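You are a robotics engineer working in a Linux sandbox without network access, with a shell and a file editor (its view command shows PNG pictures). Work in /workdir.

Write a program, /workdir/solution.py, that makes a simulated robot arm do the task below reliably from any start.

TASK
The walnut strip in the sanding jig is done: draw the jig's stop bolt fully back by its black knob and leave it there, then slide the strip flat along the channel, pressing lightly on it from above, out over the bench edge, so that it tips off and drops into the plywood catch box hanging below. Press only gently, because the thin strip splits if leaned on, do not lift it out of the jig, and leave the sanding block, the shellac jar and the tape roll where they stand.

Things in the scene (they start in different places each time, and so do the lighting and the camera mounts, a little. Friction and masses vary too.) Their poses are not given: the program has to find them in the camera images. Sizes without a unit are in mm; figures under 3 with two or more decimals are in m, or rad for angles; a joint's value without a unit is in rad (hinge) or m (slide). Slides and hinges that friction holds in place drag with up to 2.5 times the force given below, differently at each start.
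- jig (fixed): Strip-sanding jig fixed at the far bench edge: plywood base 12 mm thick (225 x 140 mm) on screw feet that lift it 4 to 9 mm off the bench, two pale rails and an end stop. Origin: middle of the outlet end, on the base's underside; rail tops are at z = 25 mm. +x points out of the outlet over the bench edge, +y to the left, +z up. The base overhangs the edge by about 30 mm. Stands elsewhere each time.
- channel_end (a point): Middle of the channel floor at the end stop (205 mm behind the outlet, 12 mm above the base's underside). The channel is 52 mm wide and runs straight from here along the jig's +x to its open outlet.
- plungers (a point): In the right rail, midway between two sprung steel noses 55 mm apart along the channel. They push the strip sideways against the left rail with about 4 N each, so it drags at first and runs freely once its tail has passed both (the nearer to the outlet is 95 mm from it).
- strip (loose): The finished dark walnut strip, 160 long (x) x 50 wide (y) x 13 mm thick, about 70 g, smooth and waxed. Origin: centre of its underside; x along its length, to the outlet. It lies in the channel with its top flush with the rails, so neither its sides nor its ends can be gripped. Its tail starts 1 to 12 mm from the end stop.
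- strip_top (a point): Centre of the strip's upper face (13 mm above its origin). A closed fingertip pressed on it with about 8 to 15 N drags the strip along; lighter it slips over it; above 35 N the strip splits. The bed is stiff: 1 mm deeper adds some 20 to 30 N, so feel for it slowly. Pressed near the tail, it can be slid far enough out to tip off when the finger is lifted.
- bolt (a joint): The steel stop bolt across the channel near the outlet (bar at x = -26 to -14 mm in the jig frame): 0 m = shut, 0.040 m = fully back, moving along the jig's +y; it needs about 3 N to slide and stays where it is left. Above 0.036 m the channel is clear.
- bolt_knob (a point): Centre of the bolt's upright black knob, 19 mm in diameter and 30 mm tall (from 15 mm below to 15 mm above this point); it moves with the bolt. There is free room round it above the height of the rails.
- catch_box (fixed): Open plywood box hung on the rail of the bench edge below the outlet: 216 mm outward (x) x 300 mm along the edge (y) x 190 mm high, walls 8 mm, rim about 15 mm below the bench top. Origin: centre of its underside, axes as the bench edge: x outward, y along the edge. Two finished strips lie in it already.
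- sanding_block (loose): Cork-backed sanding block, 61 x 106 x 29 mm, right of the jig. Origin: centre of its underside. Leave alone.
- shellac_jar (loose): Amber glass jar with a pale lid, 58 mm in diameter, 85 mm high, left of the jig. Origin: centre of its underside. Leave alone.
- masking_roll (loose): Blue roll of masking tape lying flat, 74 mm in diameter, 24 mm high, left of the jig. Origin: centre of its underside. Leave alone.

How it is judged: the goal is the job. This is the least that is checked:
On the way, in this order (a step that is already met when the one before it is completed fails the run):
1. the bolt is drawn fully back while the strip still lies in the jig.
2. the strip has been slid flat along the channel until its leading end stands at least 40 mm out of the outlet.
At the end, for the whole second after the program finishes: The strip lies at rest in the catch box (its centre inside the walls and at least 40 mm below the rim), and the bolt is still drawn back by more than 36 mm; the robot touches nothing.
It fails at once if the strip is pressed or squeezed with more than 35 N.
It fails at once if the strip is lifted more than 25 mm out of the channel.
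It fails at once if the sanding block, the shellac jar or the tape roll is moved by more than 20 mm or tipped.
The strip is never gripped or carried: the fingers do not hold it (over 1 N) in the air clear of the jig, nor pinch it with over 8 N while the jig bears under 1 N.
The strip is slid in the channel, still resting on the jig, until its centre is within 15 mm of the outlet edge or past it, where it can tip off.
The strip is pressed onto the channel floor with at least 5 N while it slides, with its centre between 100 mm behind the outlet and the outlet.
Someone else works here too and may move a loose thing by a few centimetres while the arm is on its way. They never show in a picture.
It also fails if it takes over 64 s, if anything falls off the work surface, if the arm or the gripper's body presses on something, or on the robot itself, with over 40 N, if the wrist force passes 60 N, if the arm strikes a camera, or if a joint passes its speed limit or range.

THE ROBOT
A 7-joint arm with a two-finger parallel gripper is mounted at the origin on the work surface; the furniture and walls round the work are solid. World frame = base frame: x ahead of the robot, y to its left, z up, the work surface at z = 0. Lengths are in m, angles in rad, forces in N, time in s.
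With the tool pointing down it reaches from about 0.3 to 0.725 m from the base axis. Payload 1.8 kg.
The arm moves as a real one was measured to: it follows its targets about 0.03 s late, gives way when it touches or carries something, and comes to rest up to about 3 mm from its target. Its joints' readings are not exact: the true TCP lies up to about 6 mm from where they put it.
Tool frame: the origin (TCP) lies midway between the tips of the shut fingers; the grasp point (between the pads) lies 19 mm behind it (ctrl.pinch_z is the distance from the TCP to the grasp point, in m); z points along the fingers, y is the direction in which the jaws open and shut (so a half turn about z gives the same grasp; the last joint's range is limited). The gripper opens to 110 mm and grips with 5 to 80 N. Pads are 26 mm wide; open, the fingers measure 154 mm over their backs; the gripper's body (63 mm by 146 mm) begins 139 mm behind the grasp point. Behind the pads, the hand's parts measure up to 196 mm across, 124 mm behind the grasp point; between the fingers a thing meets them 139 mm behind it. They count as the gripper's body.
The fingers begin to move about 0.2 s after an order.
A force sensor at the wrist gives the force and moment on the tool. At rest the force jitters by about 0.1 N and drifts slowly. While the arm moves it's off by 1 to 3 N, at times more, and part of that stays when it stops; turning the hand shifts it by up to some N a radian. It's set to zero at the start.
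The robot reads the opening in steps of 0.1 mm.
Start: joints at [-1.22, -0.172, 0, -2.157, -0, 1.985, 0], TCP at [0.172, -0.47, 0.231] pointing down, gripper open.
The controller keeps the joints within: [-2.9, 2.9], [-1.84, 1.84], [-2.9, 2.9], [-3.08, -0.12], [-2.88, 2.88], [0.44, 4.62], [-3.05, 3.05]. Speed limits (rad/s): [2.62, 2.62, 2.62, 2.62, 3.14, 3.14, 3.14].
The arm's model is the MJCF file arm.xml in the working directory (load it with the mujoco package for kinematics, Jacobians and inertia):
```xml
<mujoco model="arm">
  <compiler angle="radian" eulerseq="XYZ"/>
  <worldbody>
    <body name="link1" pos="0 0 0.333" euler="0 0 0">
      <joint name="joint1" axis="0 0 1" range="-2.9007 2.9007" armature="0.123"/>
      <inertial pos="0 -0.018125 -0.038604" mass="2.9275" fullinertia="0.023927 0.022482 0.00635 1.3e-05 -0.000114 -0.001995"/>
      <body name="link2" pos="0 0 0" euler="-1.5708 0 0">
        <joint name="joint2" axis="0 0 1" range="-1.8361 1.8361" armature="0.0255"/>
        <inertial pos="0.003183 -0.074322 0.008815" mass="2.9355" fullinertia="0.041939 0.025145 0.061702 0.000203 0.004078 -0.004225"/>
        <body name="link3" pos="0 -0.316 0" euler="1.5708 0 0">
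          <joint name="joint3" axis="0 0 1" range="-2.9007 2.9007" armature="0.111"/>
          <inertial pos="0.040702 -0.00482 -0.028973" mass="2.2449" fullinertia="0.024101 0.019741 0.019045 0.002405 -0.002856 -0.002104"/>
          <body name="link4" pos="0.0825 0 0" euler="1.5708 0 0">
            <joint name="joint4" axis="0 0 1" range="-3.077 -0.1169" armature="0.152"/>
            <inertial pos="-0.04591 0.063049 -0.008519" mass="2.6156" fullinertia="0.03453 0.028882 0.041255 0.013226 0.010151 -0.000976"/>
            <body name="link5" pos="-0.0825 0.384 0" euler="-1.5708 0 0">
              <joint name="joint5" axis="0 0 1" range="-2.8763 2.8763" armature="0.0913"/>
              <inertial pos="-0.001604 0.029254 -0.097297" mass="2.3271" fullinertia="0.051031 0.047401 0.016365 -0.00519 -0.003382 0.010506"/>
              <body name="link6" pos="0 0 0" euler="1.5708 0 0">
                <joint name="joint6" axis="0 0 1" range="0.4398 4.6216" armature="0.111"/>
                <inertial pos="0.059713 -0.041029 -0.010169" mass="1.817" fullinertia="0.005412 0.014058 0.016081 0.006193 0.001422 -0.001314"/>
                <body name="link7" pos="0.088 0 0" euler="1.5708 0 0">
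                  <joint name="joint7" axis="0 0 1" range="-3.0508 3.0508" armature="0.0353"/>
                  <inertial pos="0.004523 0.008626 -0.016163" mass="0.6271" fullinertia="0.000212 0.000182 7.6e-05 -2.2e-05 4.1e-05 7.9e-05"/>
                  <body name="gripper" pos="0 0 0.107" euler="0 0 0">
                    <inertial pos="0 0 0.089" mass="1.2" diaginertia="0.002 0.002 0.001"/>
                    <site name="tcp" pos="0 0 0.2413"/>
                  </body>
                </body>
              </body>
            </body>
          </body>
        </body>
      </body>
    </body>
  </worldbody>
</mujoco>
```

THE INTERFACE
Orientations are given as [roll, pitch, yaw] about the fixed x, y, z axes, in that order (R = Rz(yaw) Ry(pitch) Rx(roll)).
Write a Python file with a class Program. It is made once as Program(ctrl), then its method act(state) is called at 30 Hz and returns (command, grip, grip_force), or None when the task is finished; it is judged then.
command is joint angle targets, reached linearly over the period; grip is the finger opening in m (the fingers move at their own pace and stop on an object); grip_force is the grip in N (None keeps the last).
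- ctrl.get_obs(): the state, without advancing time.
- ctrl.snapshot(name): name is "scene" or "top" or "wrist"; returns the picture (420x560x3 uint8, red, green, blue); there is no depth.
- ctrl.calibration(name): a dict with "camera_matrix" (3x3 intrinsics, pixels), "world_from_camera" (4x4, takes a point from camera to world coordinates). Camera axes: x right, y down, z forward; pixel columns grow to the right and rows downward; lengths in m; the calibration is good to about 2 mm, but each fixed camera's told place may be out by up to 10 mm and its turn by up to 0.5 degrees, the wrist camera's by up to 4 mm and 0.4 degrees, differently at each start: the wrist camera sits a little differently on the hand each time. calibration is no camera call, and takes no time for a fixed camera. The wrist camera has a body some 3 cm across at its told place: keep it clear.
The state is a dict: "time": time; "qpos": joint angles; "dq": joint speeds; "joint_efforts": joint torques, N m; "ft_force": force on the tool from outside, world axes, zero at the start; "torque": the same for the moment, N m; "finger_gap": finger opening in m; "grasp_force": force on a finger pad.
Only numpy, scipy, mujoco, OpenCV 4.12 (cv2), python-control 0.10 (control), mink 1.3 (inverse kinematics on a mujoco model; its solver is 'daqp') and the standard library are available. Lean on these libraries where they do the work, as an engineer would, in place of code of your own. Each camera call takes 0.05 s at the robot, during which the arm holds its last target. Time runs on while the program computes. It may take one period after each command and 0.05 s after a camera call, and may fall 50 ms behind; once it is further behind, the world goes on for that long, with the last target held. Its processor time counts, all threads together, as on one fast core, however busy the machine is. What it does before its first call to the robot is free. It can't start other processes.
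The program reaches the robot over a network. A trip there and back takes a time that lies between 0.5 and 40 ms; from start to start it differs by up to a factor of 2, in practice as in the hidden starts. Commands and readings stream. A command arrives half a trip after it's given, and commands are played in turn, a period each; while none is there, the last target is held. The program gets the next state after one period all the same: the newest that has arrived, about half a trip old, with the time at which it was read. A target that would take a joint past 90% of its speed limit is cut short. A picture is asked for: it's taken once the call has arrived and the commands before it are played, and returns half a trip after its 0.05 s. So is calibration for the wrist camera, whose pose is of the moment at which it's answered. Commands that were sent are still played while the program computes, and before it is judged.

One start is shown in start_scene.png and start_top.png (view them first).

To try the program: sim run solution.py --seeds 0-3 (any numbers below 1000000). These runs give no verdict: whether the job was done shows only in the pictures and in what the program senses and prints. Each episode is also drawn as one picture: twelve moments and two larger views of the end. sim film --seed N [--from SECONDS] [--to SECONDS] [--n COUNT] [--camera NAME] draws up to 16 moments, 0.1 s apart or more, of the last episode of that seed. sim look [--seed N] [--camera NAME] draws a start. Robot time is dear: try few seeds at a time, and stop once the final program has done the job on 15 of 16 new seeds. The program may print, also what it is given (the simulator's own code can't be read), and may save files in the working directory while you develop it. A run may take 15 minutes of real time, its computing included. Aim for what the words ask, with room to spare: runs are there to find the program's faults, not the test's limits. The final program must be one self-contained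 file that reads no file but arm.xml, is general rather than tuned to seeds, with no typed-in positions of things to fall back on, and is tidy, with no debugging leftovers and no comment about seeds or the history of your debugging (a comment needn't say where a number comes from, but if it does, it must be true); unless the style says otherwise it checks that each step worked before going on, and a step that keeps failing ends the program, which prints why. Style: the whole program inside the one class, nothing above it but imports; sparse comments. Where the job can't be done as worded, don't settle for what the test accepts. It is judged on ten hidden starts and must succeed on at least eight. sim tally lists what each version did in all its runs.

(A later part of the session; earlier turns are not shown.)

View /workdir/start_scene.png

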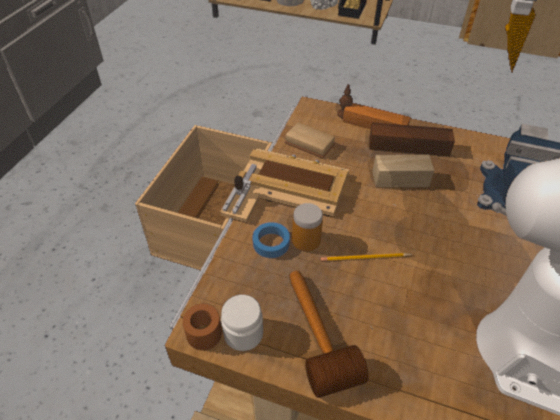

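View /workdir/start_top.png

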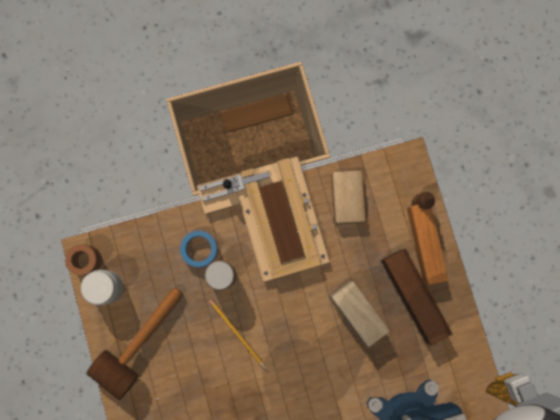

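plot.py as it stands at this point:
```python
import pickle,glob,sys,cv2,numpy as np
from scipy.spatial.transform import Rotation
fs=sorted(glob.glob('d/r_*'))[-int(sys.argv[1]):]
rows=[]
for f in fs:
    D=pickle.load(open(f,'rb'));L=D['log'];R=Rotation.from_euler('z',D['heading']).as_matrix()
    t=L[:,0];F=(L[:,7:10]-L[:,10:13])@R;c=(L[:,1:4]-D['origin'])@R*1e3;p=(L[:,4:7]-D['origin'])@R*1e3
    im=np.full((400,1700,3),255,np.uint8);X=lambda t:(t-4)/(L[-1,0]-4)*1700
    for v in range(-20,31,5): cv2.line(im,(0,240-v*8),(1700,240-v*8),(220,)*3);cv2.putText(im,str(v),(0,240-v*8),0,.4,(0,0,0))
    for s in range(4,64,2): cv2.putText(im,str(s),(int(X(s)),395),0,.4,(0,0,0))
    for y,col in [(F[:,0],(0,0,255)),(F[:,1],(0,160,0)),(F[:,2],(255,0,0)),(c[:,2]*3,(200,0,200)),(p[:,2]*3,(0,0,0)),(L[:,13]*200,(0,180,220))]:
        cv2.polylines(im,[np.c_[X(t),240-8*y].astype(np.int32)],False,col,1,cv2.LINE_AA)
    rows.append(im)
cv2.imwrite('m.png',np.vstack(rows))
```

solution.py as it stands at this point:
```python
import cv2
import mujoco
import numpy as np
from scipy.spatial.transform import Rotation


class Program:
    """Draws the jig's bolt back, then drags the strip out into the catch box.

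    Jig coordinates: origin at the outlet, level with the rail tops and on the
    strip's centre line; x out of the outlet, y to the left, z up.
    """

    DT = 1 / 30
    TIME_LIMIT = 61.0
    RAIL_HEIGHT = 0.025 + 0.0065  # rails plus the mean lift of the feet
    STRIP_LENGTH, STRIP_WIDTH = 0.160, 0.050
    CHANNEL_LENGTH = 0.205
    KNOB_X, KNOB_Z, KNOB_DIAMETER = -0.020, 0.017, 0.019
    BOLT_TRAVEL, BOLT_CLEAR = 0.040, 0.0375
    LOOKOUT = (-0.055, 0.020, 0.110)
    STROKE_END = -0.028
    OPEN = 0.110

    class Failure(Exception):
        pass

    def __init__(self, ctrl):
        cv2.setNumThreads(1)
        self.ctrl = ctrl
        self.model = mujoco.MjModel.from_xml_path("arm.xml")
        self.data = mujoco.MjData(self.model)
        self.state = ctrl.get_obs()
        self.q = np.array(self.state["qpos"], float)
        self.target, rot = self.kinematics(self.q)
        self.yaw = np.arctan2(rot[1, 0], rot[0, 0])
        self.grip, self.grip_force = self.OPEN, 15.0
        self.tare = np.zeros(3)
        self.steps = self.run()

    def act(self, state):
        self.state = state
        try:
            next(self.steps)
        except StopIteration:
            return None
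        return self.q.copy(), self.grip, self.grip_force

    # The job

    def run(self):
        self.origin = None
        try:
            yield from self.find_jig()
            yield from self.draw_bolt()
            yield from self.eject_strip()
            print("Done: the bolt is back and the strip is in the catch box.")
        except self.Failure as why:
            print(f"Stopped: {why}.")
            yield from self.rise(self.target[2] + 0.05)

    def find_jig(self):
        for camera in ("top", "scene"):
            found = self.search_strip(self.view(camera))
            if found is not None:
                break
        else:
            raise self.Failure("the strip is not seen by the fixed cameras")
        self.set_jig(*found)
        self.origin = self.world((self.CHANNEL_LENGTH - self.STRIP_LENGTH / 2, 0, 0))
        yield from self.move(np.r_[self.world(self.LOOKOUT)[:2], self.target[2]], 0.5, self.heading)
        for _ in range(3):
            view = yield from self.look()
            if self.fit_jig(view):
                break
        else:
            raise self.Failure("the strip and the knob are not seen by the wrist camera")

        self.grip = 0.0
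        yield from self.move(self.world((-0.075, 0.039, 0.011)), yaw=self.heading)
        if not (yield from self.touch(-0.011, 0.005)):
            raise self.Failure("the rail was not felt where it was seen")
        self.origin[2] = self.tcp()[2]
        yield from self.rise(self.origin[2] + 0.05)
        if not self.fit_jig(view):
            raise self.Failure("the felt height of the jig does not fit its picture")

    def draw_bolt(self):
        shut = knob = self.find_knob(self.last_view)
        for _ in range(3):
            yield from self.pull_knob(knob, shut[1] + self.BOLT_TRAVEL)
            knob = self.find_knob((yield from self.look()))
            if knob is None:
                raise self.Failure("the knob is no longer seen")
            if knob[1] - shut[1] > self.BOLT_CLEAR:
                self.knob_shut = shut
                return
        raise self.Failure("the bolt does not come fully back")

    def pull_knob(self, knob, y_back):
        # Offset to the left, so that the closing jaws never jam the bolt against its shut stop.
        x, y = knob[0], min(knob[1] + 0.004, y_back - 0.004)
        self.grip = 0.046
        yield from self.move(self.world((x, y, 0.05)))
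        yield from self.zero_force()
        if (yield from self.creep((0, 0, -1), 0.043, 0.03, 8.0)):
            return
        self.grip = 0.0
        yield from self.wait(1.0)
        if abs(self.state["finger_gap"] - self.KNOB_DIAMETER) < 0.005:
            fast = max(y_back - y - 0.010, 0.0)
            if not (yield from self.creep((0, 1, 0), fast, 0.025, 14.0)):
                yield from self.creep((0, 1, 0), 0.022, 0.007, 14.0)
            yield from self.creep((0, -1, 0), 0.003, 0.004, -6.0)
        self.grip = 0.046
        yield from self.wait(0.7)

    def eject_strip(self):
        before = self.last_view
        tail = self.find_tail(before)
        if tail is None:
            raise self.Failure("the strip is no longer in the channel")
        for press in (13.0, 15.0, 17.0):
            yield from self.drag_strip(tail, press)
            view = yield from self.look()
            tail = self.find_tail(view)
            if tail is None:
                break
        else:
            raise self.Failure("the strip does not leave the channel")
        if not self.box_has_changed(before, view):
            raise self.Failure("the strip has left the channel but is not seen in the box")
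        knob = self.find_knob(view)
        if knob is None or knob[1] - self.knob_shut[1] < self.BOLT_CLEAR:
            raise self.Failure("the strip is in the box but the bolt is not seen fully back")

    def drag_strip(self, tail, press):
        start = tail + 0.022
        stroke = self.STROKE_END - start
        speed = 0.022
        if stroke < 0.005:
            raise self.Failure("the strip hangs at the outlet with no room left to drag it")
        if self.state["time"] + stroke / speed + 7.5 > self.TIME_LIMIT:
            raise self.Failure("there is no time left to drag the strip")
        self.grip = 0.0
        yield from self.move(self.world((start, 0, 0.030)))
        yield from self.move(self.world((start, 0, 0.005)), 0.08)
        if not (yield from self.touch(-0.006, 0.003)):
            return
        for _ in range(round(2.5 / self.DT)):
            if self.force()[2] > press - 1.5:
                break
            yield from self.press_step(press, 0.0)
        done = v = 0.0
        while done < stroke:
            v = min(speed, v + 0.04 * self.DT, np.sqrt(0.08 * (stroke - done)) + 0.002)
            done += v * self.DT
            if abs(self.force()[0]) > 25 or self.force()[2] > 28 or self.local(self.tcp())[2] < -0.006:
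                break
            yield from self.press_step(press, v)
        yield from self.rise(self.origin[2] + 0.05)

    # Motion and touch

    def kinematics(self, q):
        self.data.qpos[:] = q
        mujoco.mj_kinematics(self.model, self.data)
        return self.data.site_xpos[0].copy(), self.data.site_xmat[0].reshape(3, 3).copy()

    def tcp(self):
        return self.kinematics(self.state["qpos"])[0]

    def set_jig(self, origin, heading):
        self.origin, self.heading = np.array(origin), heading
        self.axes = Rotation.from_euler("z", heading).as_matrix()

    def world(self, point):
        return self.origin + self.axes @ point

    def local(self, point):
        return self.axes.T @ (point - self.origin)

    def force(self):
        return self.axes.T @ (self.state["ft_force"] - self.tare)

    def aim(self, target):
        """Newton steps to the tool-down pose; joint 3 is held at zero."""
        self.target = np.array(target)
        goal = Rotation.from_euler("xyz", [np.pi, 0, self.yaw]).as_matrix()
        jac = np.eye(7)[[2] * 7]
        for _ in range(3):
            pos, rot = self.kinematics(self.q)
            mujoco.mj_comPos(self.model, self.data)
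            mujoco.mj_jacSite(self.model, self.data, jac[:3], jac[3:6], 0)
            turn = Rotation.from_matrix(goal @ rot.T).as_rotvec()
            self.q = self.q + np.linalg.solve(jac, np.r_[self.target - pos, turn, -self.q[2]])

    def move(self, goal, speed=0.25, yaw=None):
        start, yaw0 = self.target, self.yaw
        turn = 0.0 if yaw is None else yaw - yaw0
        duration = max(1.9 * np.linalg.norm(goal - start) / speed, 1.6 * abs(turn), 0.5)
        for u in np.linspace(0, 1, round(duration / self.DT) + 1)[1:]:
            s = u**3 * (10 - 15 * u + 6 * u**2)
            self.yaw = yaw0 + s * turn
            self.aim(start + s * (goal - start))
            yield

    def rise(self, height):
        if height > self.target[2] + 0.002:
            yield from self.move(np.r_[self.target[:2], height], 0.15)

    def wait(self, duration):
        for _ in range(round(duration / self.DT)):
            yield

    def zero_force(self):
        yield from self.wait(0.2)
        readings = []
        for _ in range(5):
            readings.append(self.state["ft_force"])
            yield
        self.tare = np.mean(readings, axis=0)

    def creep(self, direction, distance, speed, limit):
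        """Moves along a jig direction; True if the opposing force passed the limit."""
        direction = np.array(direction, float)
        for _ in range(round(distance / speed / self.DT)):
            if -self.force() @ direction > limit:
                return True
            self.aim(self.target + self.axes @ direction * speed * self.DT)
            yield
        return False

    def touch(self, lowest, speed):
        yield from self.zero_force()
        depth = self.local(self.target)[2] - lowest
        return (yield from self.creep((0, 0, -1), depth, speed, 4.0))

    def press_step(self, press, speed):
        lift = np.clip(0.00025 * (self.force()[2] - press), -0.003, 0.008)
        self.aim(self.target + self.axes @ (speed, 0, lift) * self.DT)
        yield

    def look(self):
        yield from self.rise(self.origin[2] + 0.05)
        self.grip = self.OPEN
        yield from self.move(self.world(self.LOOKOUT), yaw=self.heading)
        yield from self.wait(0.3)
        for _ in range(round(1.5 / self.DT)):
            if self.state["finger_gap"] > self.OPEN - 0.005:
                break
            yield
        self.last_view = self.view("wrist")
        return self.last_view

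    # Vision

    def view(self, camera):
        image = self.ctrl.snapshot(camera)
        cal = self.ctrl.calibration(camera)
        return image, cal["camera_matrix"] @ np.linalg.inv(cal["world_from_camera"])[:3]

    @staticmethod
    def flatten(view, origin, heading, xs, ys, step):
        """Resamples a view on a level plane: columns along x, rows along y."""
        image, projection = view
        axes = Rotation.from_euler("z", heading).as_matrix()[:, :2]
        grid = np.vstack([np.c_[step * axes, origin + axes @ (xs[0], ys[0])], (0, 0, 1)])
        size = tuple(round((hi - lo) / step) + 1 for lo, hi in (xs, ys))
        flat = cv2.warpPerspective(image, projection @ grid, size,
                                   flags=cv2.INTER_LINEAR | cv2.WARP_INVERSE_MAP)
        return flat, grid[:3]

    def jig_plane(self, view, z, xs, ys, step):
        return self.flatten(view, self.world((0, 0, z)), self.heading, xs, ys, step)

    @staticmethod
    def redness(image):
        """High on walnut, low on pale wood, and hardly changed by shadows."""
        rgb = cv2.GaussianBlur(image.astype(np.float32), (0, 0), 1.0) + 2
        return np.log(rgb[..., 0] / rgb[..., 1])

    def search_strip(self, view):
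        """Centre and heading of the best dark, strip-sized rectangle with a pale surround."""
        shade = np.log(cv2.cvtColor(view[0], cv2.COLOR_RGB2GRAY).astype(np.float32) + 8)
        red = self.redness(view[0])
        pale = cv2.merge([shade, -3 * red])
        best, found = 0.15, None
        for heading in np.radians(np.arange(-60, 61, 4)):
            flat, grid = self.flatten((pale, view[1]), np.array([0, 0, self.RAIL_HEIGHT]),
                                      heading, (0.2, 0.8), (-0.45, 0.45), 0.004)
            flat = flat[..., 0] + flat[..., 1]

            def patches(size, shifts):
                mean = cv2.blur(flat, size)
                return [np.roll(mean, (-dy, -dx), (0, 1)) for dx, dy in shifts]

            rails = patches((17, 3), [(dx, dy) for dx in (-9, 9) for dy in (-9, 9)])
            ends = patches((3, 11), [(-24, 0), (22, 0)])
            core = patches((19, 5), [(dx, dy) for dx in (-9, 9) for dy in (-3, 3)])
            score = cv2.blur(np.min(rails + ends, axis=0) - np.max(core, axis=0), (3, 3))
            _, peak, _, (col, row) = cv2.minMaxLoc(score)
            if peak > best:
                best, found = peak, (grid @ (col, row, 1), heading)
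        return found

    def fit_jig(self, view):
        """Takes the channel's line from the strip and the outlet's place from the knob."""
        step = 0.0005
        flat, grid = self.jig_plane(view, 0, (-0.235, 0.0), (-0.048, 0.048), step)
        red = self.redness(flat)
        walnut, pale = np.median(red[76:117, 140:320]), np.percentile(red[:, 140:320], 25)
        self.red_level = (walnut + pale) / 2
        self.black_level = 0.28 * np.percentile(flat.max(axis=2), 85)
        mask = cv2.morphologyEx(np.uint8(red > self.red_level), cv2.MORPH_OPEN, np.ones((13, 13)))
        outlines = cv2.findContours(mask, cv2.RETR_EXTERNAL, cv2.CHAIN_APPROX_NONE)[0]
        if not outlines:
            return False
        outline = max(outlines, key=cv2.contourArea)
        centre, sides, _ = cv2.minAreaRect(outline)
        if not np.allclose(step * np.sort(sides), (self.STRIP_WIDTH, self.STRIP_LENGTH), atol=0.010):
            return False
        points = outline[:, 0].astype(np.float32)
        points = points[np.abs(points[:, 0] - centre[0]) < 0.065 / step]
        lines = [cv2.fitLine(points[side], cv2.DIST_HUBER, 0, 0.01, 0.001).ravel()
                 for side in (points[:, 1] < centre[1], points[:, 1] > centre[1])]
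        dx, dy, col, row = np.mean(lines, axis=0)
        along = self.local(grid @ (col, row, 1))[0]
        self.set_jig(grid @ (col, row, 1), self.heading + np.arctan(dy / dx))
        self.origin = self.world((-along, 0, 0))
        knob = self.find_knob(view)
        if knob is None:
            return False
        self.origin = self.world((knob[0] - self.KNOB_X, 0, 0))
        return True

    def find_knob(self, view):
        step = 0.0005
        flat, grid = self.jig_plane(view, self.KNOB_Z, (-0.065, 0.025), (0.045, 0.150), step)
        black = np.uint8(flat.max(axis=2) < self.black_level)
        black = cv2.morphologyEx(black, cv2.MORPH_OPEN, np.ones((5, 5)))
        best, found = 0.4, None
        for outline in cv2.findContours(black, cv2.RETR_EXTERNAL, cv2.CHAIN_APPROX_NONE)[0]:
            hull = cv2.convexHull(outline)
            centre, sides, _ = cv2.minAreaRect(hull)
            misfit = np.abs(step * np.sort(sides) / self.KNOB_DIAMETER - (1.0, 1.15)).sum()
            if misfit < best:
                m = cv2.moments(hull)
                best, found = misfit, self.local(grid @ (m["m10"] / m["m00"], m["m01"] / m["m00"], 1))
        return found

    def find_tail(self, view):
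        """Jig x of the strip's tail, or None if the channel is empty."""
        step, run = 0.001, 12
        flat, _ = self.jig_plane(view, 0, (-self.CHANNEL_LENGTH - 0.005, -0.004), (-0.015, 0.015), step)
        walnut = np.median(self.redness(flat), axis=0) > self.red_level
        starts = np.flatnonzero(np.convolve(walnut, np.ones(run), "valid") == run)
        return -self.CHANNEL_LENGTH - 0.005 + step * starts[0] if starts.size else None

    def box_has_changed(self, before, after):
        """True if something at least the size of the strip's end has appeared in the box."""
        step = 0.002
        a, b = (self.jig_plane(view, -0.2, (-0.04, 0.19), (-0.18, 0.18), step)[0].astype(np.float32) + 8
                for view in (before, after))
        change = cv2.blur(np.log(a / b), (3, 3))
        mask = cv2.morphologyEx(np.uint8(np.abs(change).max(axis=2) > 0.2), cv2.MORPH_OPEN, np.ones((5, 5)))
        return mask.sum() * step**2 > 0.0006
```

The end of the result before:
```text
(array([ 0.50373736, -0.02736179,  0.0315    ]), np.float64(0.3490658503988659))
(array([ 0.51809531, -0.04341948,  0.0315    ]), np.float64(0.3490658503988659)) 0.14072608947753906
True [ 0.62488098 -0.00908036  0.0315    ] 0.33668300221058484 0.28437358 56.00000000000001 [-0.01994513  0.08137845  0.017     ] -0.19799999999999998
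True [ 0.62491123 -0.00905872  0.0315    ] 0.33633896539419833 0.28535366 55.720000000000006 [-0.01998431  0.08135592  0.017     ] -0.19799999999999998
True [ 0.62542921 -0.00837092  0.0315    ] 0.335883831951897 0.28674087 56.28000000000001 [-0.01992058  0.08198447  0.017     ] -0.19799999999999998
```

```bash
cd /workdir; cat solution.py wrap.txt > dev.py; sim run dev.py --seeds 0-1; python plot.py 2
```

View /workdir/m.png

```text
seed 0: ran (39.38 s, 0.07 s of it while the program computed)
  peaks (forces smoothed over 0.04 s; joint_speed as a share of its limit): {'wrist_N': 14.25, 'joint_speed': 0.4}
  printed:
    knob 3.5 [-31.9  84.1  17. ]
    fit True [ 0.6411 -0.0263  0.0315] 0.279 -> [ 0.6291 -0.0278  0.0315] 0.2871 0.269 53
    knob 7.7167 [-19.8  83.7  17. ]
    fit True [ 0.6291 -0.0278  0.0337] 0.287 -> [ 0.6293 -0.0278  0.0337] 0.2851 0.27 53
    knob 7.7167 [-19.9  83.7  17. ]
    knob 18.5167 [-19.8 120.6  17. ]
    knob 27.9 [-19.8 120.6  17. ]
    knob 37.2917 [-19.8 120.7  17. ]
    Stopped: the bolt does not come fully back.
seed 1: ran (50.6 s, 0.05 s of it while the program computed)
  peaks (forces smoothed over 0.04 s; joint_speed as a share of its limit): {'wrist_N': 18.0, 'joint_speed': 0.39}
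  printed:
    knob 3.4833 [-22.3  81.9  17. ]
    fit True [ 0.6389 -0.0477  0.0315] 0.279 -> [ 0.6404 -0.0613  0.0315] 0.2742 0.273 59
    knob 7.2 [-19.6  81.2  17. ]
    fit True [ 0.6404 -0.0613  0.0359] 0.274 -> [ 0.6408 -0.0611  0.0359] 0.2715 0.272 60
    knob 7.2 [-20.   81.2  17. ]
    knob 17.9667 [-19.9 120.9  17. ]
    tail 17.9667 -0.19799999999999998
    tail 33.85 -0.186
    tail 49.1667 None
    knob 49.1667 [-20.3 121.6  17. ]
    Done: the bolt is back and the strip is in the catch box.
    slide Fz min/mean/max 10.6 13.7 16.4 Fx -8.2 Fy 2.4
seed 0 drawn, picture: /workdir/pics/film_5_0.png
seed 1 drawn, picture: /workdir/pics/film_5_1.png
2 run
```

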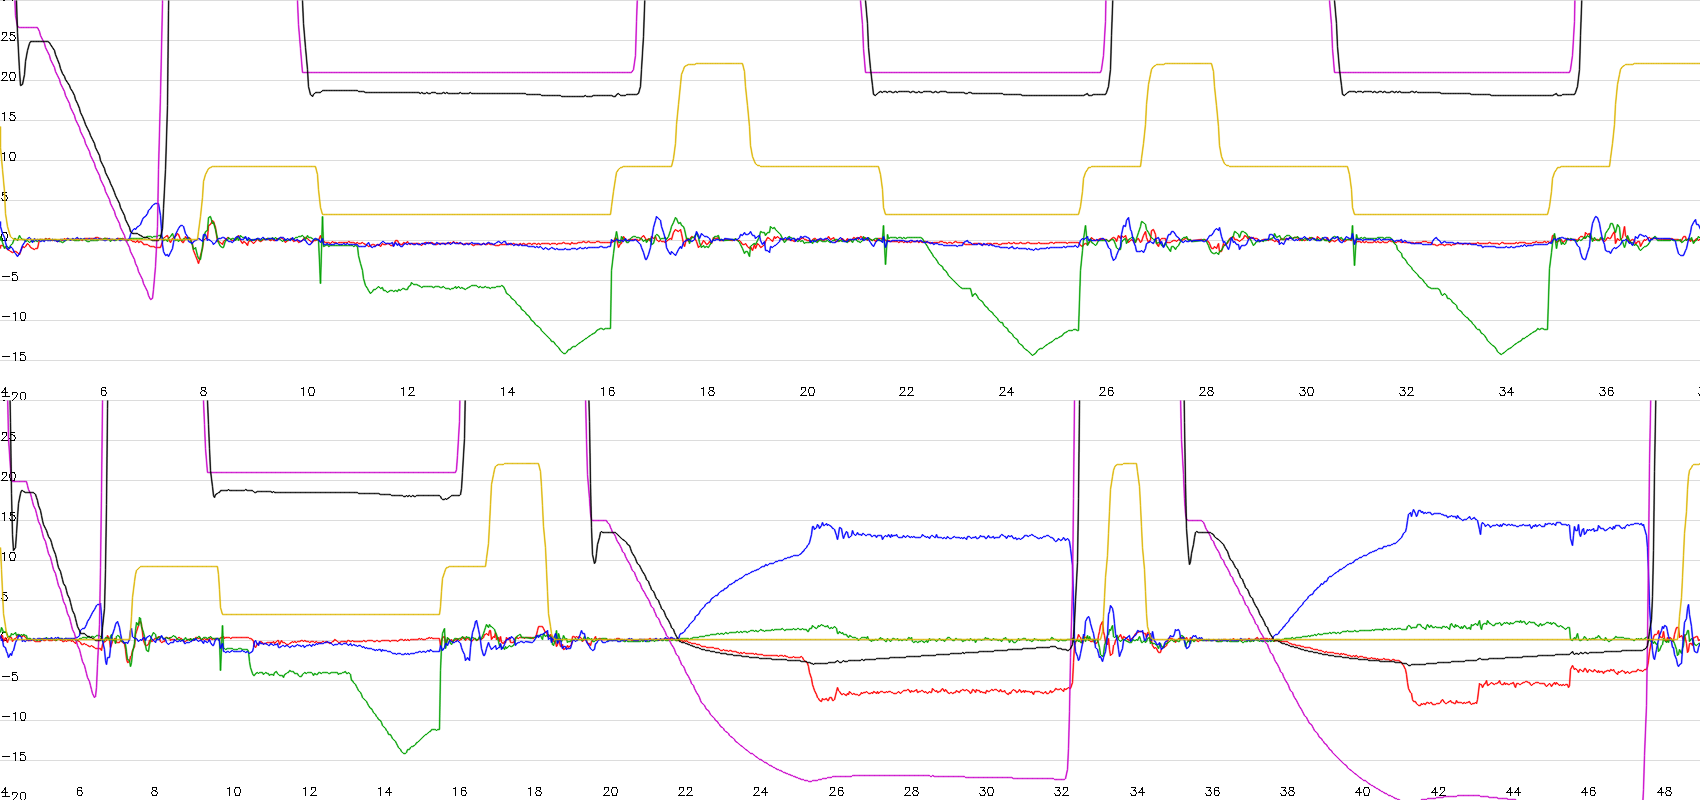

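```bash
cd /workdir; cat > vw.py <<'E'
import pickle,glob,sys,cv2,numpy as np
from solution import Program
P=Program.__new__(Program)
rows=[]
for f in sorted(glob.glob('d/r_*'))[-int(sys.argv[1]):]:
    D=pickle.load(open(f,'rb'));P.set_jig(D['origin'],D['heading'])
    V=[v[1] for v in D['views'] if v[0]=='wrist']
    rows.append(np.hstack([P.jig_plane(v,0,(-.07,.02),(-.04,.15),.0003)[0] for v in V[:3]]+[cv2.resize(V[-1][0],(845,634))]))
cv2.imwrite('m.png',np.vstack(rows)[...,::-1])
E
python vw.py 2
```

View /workdir/m.png

View /workdir/pics/film_5_1.png

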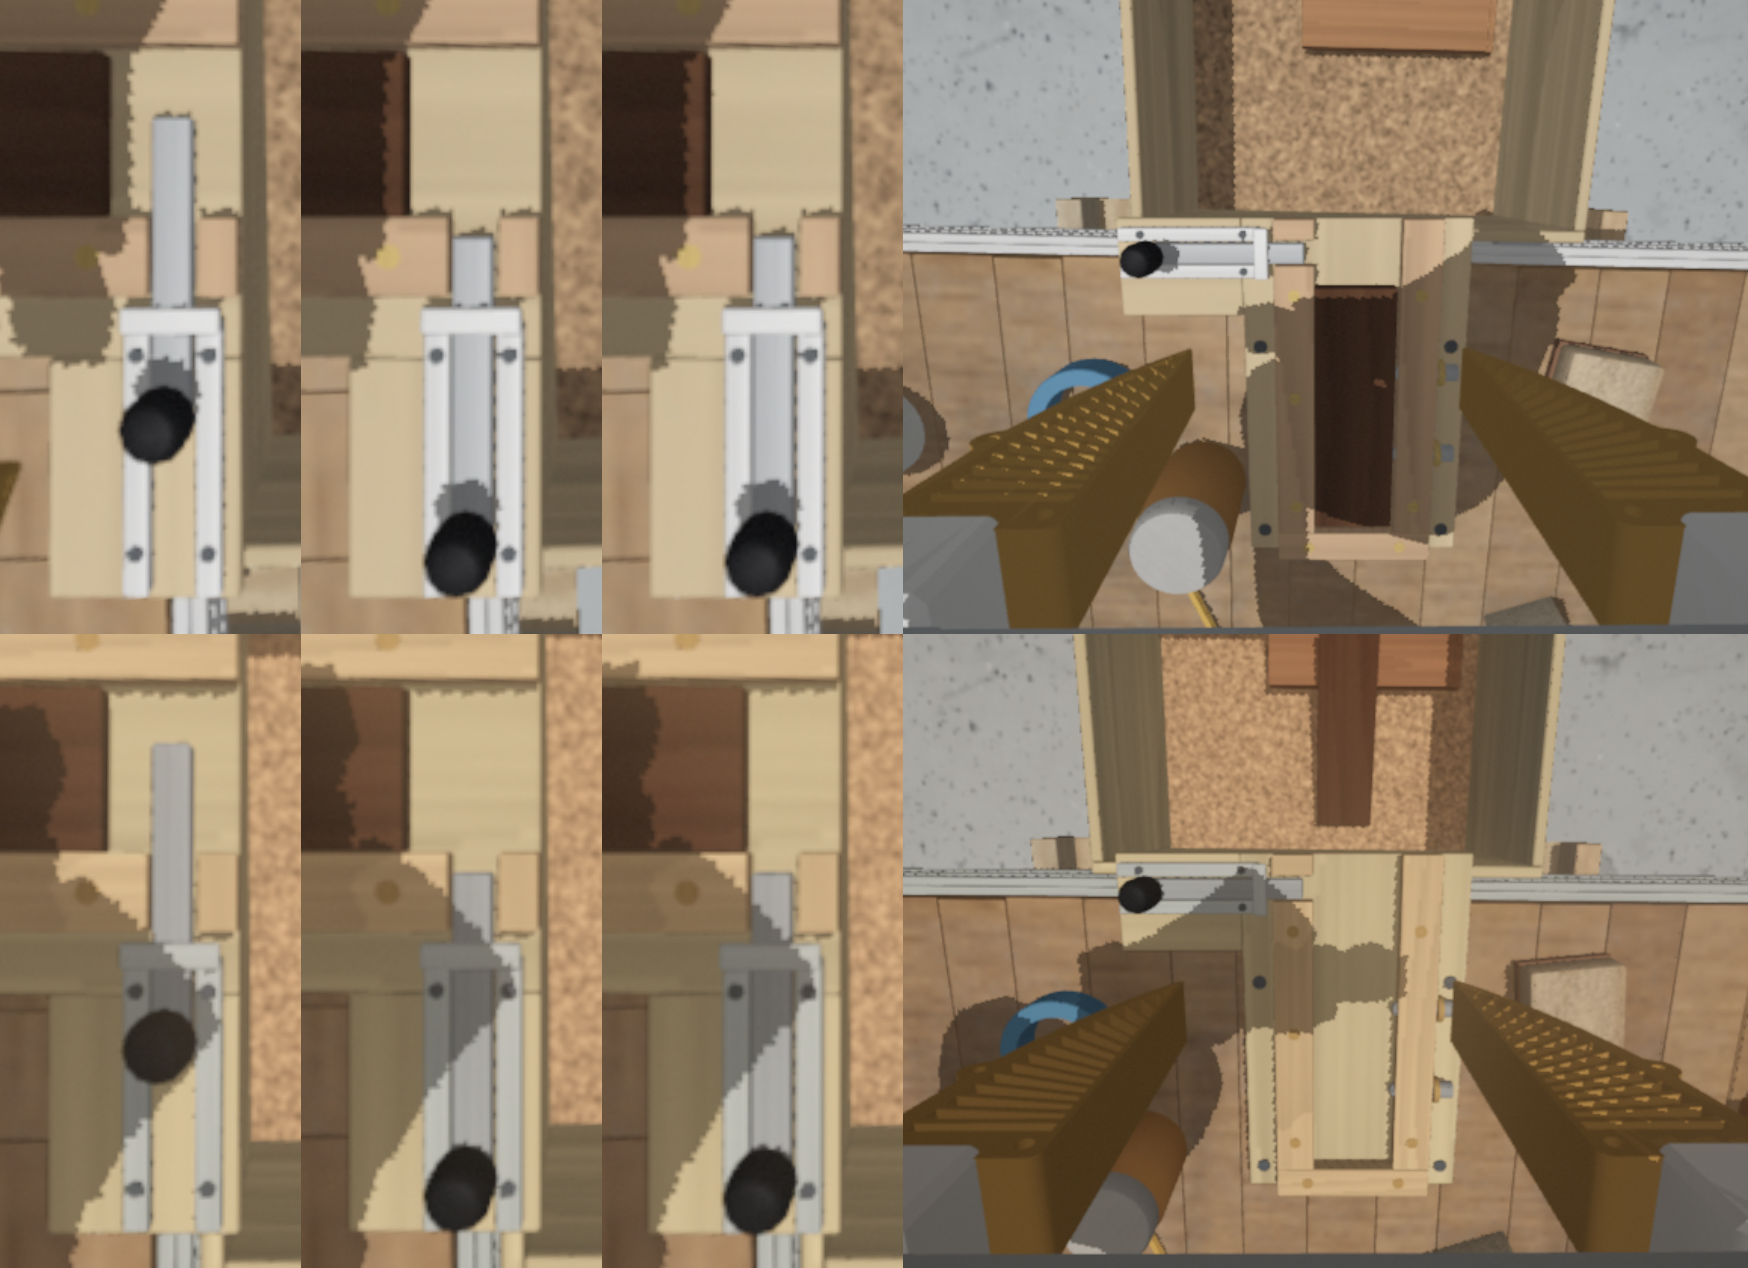

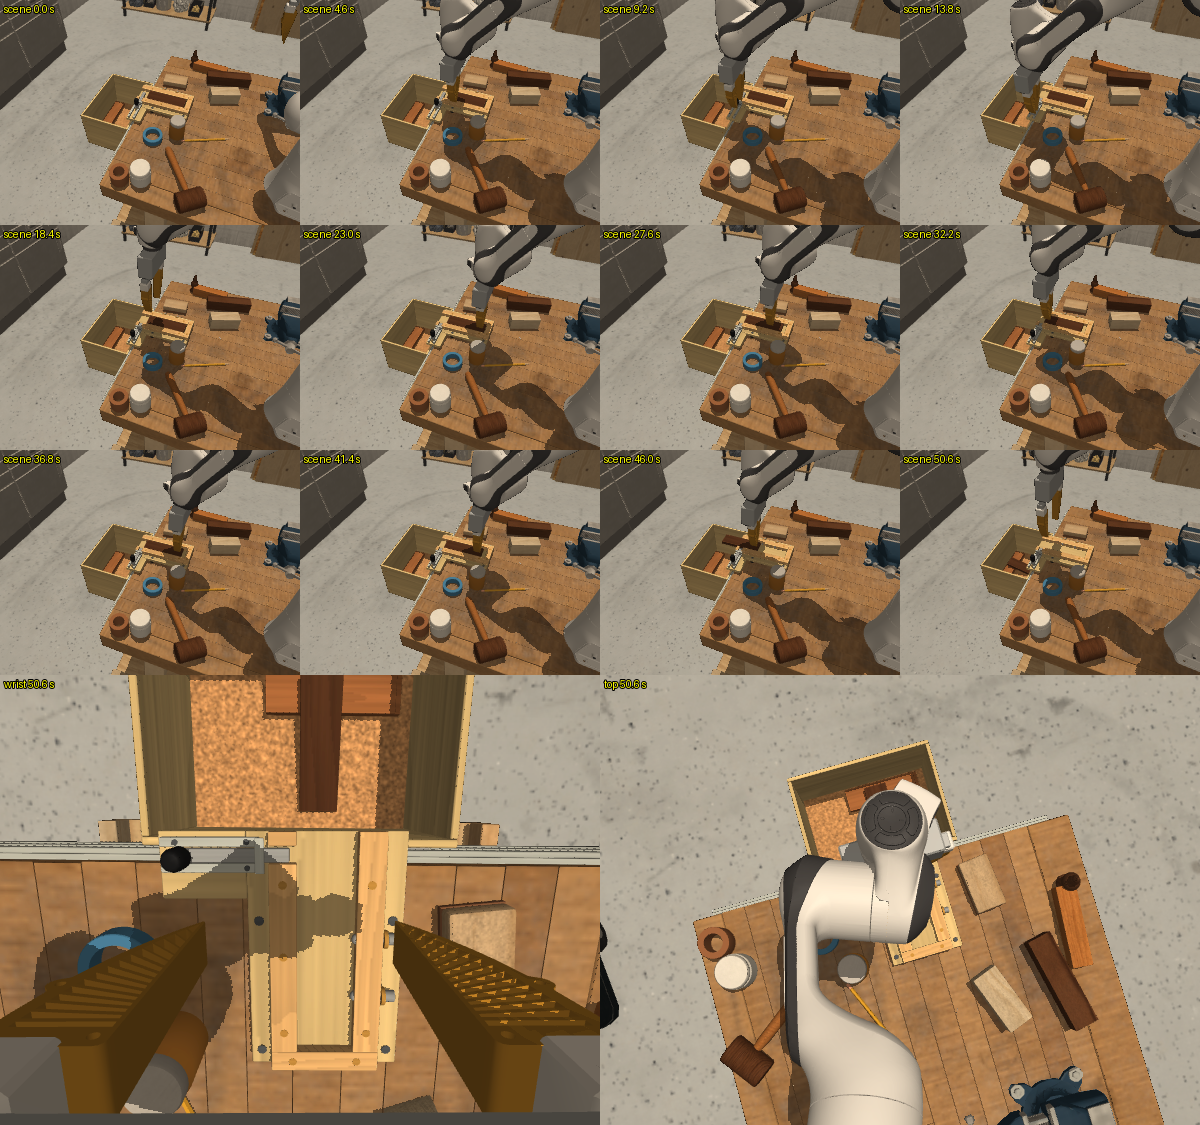

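```bash
cd /workdir; cat > ed.py <<'E'
import re
s=open('solution.py').read()
def rep(a,b):
    global s
    assert s.count(a)==1,a
    s=s.replace(a,b)
def between(a,b,new):
    global s
    i=s.index(a);j=s.index(b,i);s=s[:i]+new+s[j:]
rep('''    BOLT_TRAVEL, BOLT_CLEAR = 0.040, 0.0375
    LOOKOUT = (-0.055, 0.020, 0.110)
    STROKE_END = -0.028
''','''    KNOB_BACK, KNOB_CLEAR = 0.121, 0.118  # knob's y with the bolt at its stop; least y accepted
    LOOKOUT = (-0.048, 0.020, 0.110)
    PRESS_BEHIND_TIP = 0.138  # the fingertip lands this far behind the strip's leading end
    SLIP_CHECK, STROKE_END = -0.135, -0.026
    DRAG_SPEED = 0.028
''')
rep("        self.origin = None\n","")
rep('''0.039, 0.011)), yaw=self.heading)
        if not (yield from self.touch(-0.011, 0.005)):''','''0.039, 0.014)), yaw=self.heading)
        if not (yield from self.touch(-0.013, 0.007)):''')
between("    def draw_bolt","    # Motion and touch",'''    def draw_bolt(self):
        knob = self.find_knob(self.last_view)
        for _ in range(3):
            if knob is None:
                raise self.Failure("the knob is not seen")
            at_stop = yield from self.pull_knob(knob)
            knob = self.find_knob((yield from self.look()))
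            if at_stop and knob is not None and knob[1] > self.KNOB_CLEAR:
                return
        raise self.Failure("the bolt does not come fully back")

    def pull_knob(self, knob):
        """True if the knob was held and pulled against a firm stop."""
        self.check_time(10.0)
        # Offset to the left, so that the closing jaws never jam the bolt against its shut stop.
        y = min(knob[1] + 0.004, self.KNOB_BACK - 0.004)
        self.grip = 0.046
        yield from self.move(self.world((knob[0], y, 0.05)))
        yield from self.zero_force()
        if (yield from self.creep((0, 0, -1), 0.042, 0.035, 8.0)):
            return False
        self.grip = 0.0
        yield from self.wait(0.8)
        at_stop = False
        if abs(self.state["finger_gap"] - self.KNOB_DIAMETER) < 0.008:
            at_stop = yield from self.creep((0, 1, 0), self.KNOB_BACK - y + 0.028, 0.02, 13.0)
            yield from self.creep((0, -1, 0), 0.016, 0.014, -5.0)
        self.grip = 0.046
        yield from self.wait(0.6)
        return at_stop

    def eject_strip(self):
        before = self.last_view
        tail = self.find_tail(before)
        if tail is None:
            raise self.Failure("the strip is no longer in the channel")
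        for press in (15.0, 18.0, 21.0, 21.0):
            yield from self.drag_strip(tail, press)
            view = yield from self.look()
            tail = self.find_tail(view)
            if tail is None:
                break
        else:
            raise self.Failure("the strip does not leave the channel")
        if not self.box_has_changed(before, view):
            raise self.Failure("the strip has left the channel but is not seen in the box")
        knob = self.find_knob(view)
        if knob is None or knob[1] < self.KNOB_CLEAR:
            raise self.Failure("the strip is in the box but the bolt is not seen fully back")

    def drag_strip(self, tail, press):
        start = tail + self.STRIP_LENGTH - self.PRESS_BEHIND_TIP
        if start > self.STROKE_END - 0.005:
            raise self.Failure("the strip hangs at the outlet with no room left to drag it")
        self.check_time((self.STROKE_END - start) / self.DRAG_SPEED + 8.5)
        self.grip = 0.0
        yield from self.move(self.world((start, 0, 0.030)))
        yield from self.move(self.world((start, 0, 0.005)), 0.08)
        if not (yield from self.touch(-0.008, 0.005)):
            return
        for _ in range(round(2.5 / self.DT)):
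            if self.force()[2] > press - 2.0:
                break
            yield from self.press_step(press, 0.0)
        if start < self.SLIP_CHECK - 0.020:
            if not (yield from self.slide(self.SLIP_CHECK, press)) or self.has_slipped():
                return
        yield from self.slide(self.STROKE_END, press)

    def slide(self, end, press):
        """Drags to jig x = end under force control; False if blocked or off the strip."""
        speed = 0.0
        while (left := end - self.local(self.target)[0]) > 0:
            force = self.force()
            if abs(force[0]) > 20 or force[2] > 27 or self.local(self.tcp())[2] < -0.005:
                return False
            speed = min(self.DRAG_SPEED, speed + 0.05 * self.DT, np.sqrt(0.12 * left) + 0.002)
            yield from self.press_step(press, speed)
        return True

    def check_time(self, needed):
        if self.state["time"] + needed > self.TIME_LIMIT:
            raise self.Failure("there is no time left for another try")

''')
rep("0.00025 * (self.force()[2] - press), -0.003, 0.008","0.0007 * (self.force()[2] - press), -0.005, 0.010")
rep("        self.black_level = 0.28 * np.percentile(flat.max(axis=2), 85)\n","")
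between("    def find_knob","    def find_tail",'''    def find_knob(self, view):
        """Jig position of the darkest knob-sized blob, taken over several grey levels."""
        step = 0.0005
        flat, grid = self.jig_plane(view, self.KNOB_Z, (-0.060, 0.020), (0.050, 0.150), step)
        value = flat.max(axis=2)
        matches = []
        for level in range(24, 100, 8):
            black = cv2.morphologyEx(np.uint8(value < level), cv2.MORPH_OPEN, np.ones((5, 5)))
            for outline in cv2.findContours(black, cv2.RETR_EXTERNAL, cv2.CHAIN_APPROX_SIMPLE)[0]:
                hull = cv2.convexHull(outline)
                sides = step * np.sort(cv2.minAreaRect(hull)[1]) / self.KNOB_DIAMETER
                if 0.85 < sides[0] < 1.2 and 0.9 < sides[1] < 1.5:
                    m = cv2.moments(hull)
                    matches.append(self.local(grid @ (m["m10"] / m["m00"], m["m01"] / m["m00"], 1)))
        if not matches:
            return None
        return np.median([m for m in matches if np.linalg.norm(m - matches[0]) < 0.005], axis=0)

''')
rep("    def box_has_changed",'''    def has_slipped(self):
        """True if bare channel shows where the strip's leading end should be."""
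        tip = self.local(self.tcp())[0] + self.PRESS_BEHIND_TIP
        flat, _ = self.jig_plane(self.view("wrist"), 0, (tip - 0.024, tip - 0.018), (-0.015, 0.015), 0.001)
        return np.median(self.redness(flat)) < self.red_level

    def box_has_changed''')
open('solution.py','w').write(s)
w=open('wrap.txt').read().replace(",round(s.black_level)","").replace(",black=s.black_level","")
w=w.replace("    def press_step","    def has_slipped(s):\n        r=super().has_slipped(); print('slipped',r); return r\n    def press_step")
open('wrap.txt','w').write(w)
E
python ed.py; cat > t5.py <<'E'
import pickle,glob,time,numpy as np
from solution import Program
P=Program.__new__(Program)
for f in sorted(glob.glob('d/r_*')):
    D=pickle.load(open(f,'rb'));P.set_jig(D['origin'],D['heading'])
    t=time.time();print([P.find_knob(v[1]) for v in D['views'] if v[0]=='wrist'],time.time()-t)
E
python t5.py; cat solution.py wrap.txt > dev.py; sim run dev.py --seeds 0-3; python plot.py 4
```

View /workdir/m.png

```text
[array([-0.01991742,  0.08365392,  0.017     ]), array([-0.01981514,  0.12055896,  0.017     ]), array([-0.0198122 ,  0.12058609,  0.017     ]), array([-0.01981678,  0.1205632 ,  0.017     ])] 0.020666122436523438
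[array([-0.02001822,  0.08110279,  0.017     ]), array([-0.01990927,  0.12089199,  0.017     ]), array([-0.0203862 ,  0.12159405,  0.017     ]), array([-0.02036403,  0.1215685 ,  0.017     ])] 0.02034282684326172
seed 0: ran (30.04 s, 0.05 s of it while the program computed)
  peaks (forces smoothed over 0.04 s; joint_speed as a share of its limit): {'wrist_N': 18.11, 'joint_speed': 0.41}
  printed:
    knob 3.4833 [-32.1  84.1  17. ]
    fit True [ 0.6411 -0.0263  0.0315] 0.279 -> [ 0.6289 -0.0279  0.0315] 0.2859 0.269
    knob 7.4667 [-19.6  83.6  17. ]
    fit True [ 0.6289 -0.0279  0.0337] 0.286 -> [ 0.6293 -0.0278  0.0337] 0.2859 0.269
    knob 7.4667 [-20.   83.6  17. ]
    knob 15.8667 [-19.9 120.6  17. ]
    tail 15.8667 -0.19799999999999998
    slipped False
    tail 28.6083 None
    knob 28.6083 [-20.4 121.5  17. ]
    Done: the bolt is back and the strip is in the catch box.
    slide Fz min/mean/max 12.4 14.8 17.2 Fx -7.4 Fy 2.7
seed 1: ran (29.62 s)
  peaks (forces smoothed over 0.04 s; joint_speed as a share of its limit): {'wrist_N': 18.86, 'joint_speed': 0.39}
  printed:
    knob 3.4333 [-22.8  82.1  17. ]
    fit True [ 0.6389 -0.0477  0.0315] 0.279 -> [ 0.64   -0.0618  0.0315] 0.2705 0.274
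    knob 7.0833 [-19.4  81.2  17. ]
    fit True [ 0.64   -0.0618  0.0359] 0.27 -> [ 0.6405 -0.0614  0.0359] 0.269 0.273
    knob 7.0833 [-20.   81.3  17. ]
    knob 15.4167 [-20.  121.1  17. ]
    tail 15.4167 -0.19799999999999998
    slipped False
    tail 28.1833 None
    knob 28.1833 [-20.5 122.   17. ]
    Done: the bolt is back and the strip is in the catch box.
    slide Fz min/mean/max 12.1 14.9 17.0 Fx -8.6 Fy 3.1
seed 2: ran (30.03 s)
  peaks (forces smoothed over 0.04 s; joint_speed as a share of its limit): {'wrist_N': 18.26, 'joint_speed': 0.41}
  printed:
    knob 3.5417 [-33.3  81.2  17. ]
    fit True [ 0.6356 -0.0007  0.0315] 0.349 -> [ 0.6242 -0.0084  0.0315] 0.338 0.283
    knob 7.375 [-19.3  80.4  17. ]
    fit True [ 0.6242 -0.0084  0.0351] 0.338 -> [ 0.6248 -0.0079  0.0351] 0.3384 0.283
    knob 7.375 [-20.   80.3  17. ]
    knob 15.9417 [-19.9 119.5  17. ]
    tail 15.9417 -0.19599999999999998
    slipped False
    tail 28.5833 None
    knob 28.5833 [-20.5 120.4  17. ]
    Done: the bolt is back and the strip is in the catch box.
    slide Fz min/mean/max 12.4 14.8 17.1 Fx -7.5 Fy 3.1
seed 3: ran (30.05 s, 0.16 s of it while the program computed)
  peaks (forces smoothed over 0.04 s; joint_speed as a share of its limit): {'wrist_N': 18.36, 'joint_speed': 0.38}
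  printed:
    knob 3.5417 [-22.8  82.5  17. ]
    fit True [ 0.6472 -0.062   0.0315] 0.279 -> [ 0.6426 -0.0566  0.0315] 0.2668 0.237
    knob 7.4583 [-19.8  82.1  17. ]
    fit True [ 0.6426 -0.0566  0.0341] 0.267 -> [ 0.6429 -0.0567  0.0341] 0.2645 0.254
    knob 7.4583 [-20.   82.1  17. ]
    knob 15.825 [-20.  120.8  17. ]
    tail 15.825 -0.19699999999999998
    slipped False
    tail 28.5667 None
    knob 28.5667 [-20.6 121.8  17. ]
    Done: the bolt is back and the strip is in the catch box.
    slide Fz min/mean/max 12.0 14.8 16.9 Fx -8.0 Fy 2.9
seed 0 drawn, picture: /workdir/pics/film_9_0.png
seed 1 drawn, picture: /workdir/pics/film_9_1.png
seed 2 drawn, picture: /workdir/pics/film_9_2.png
seed 3 drawn, picture: /workdir/pics/film_9_3.png
4 run
```

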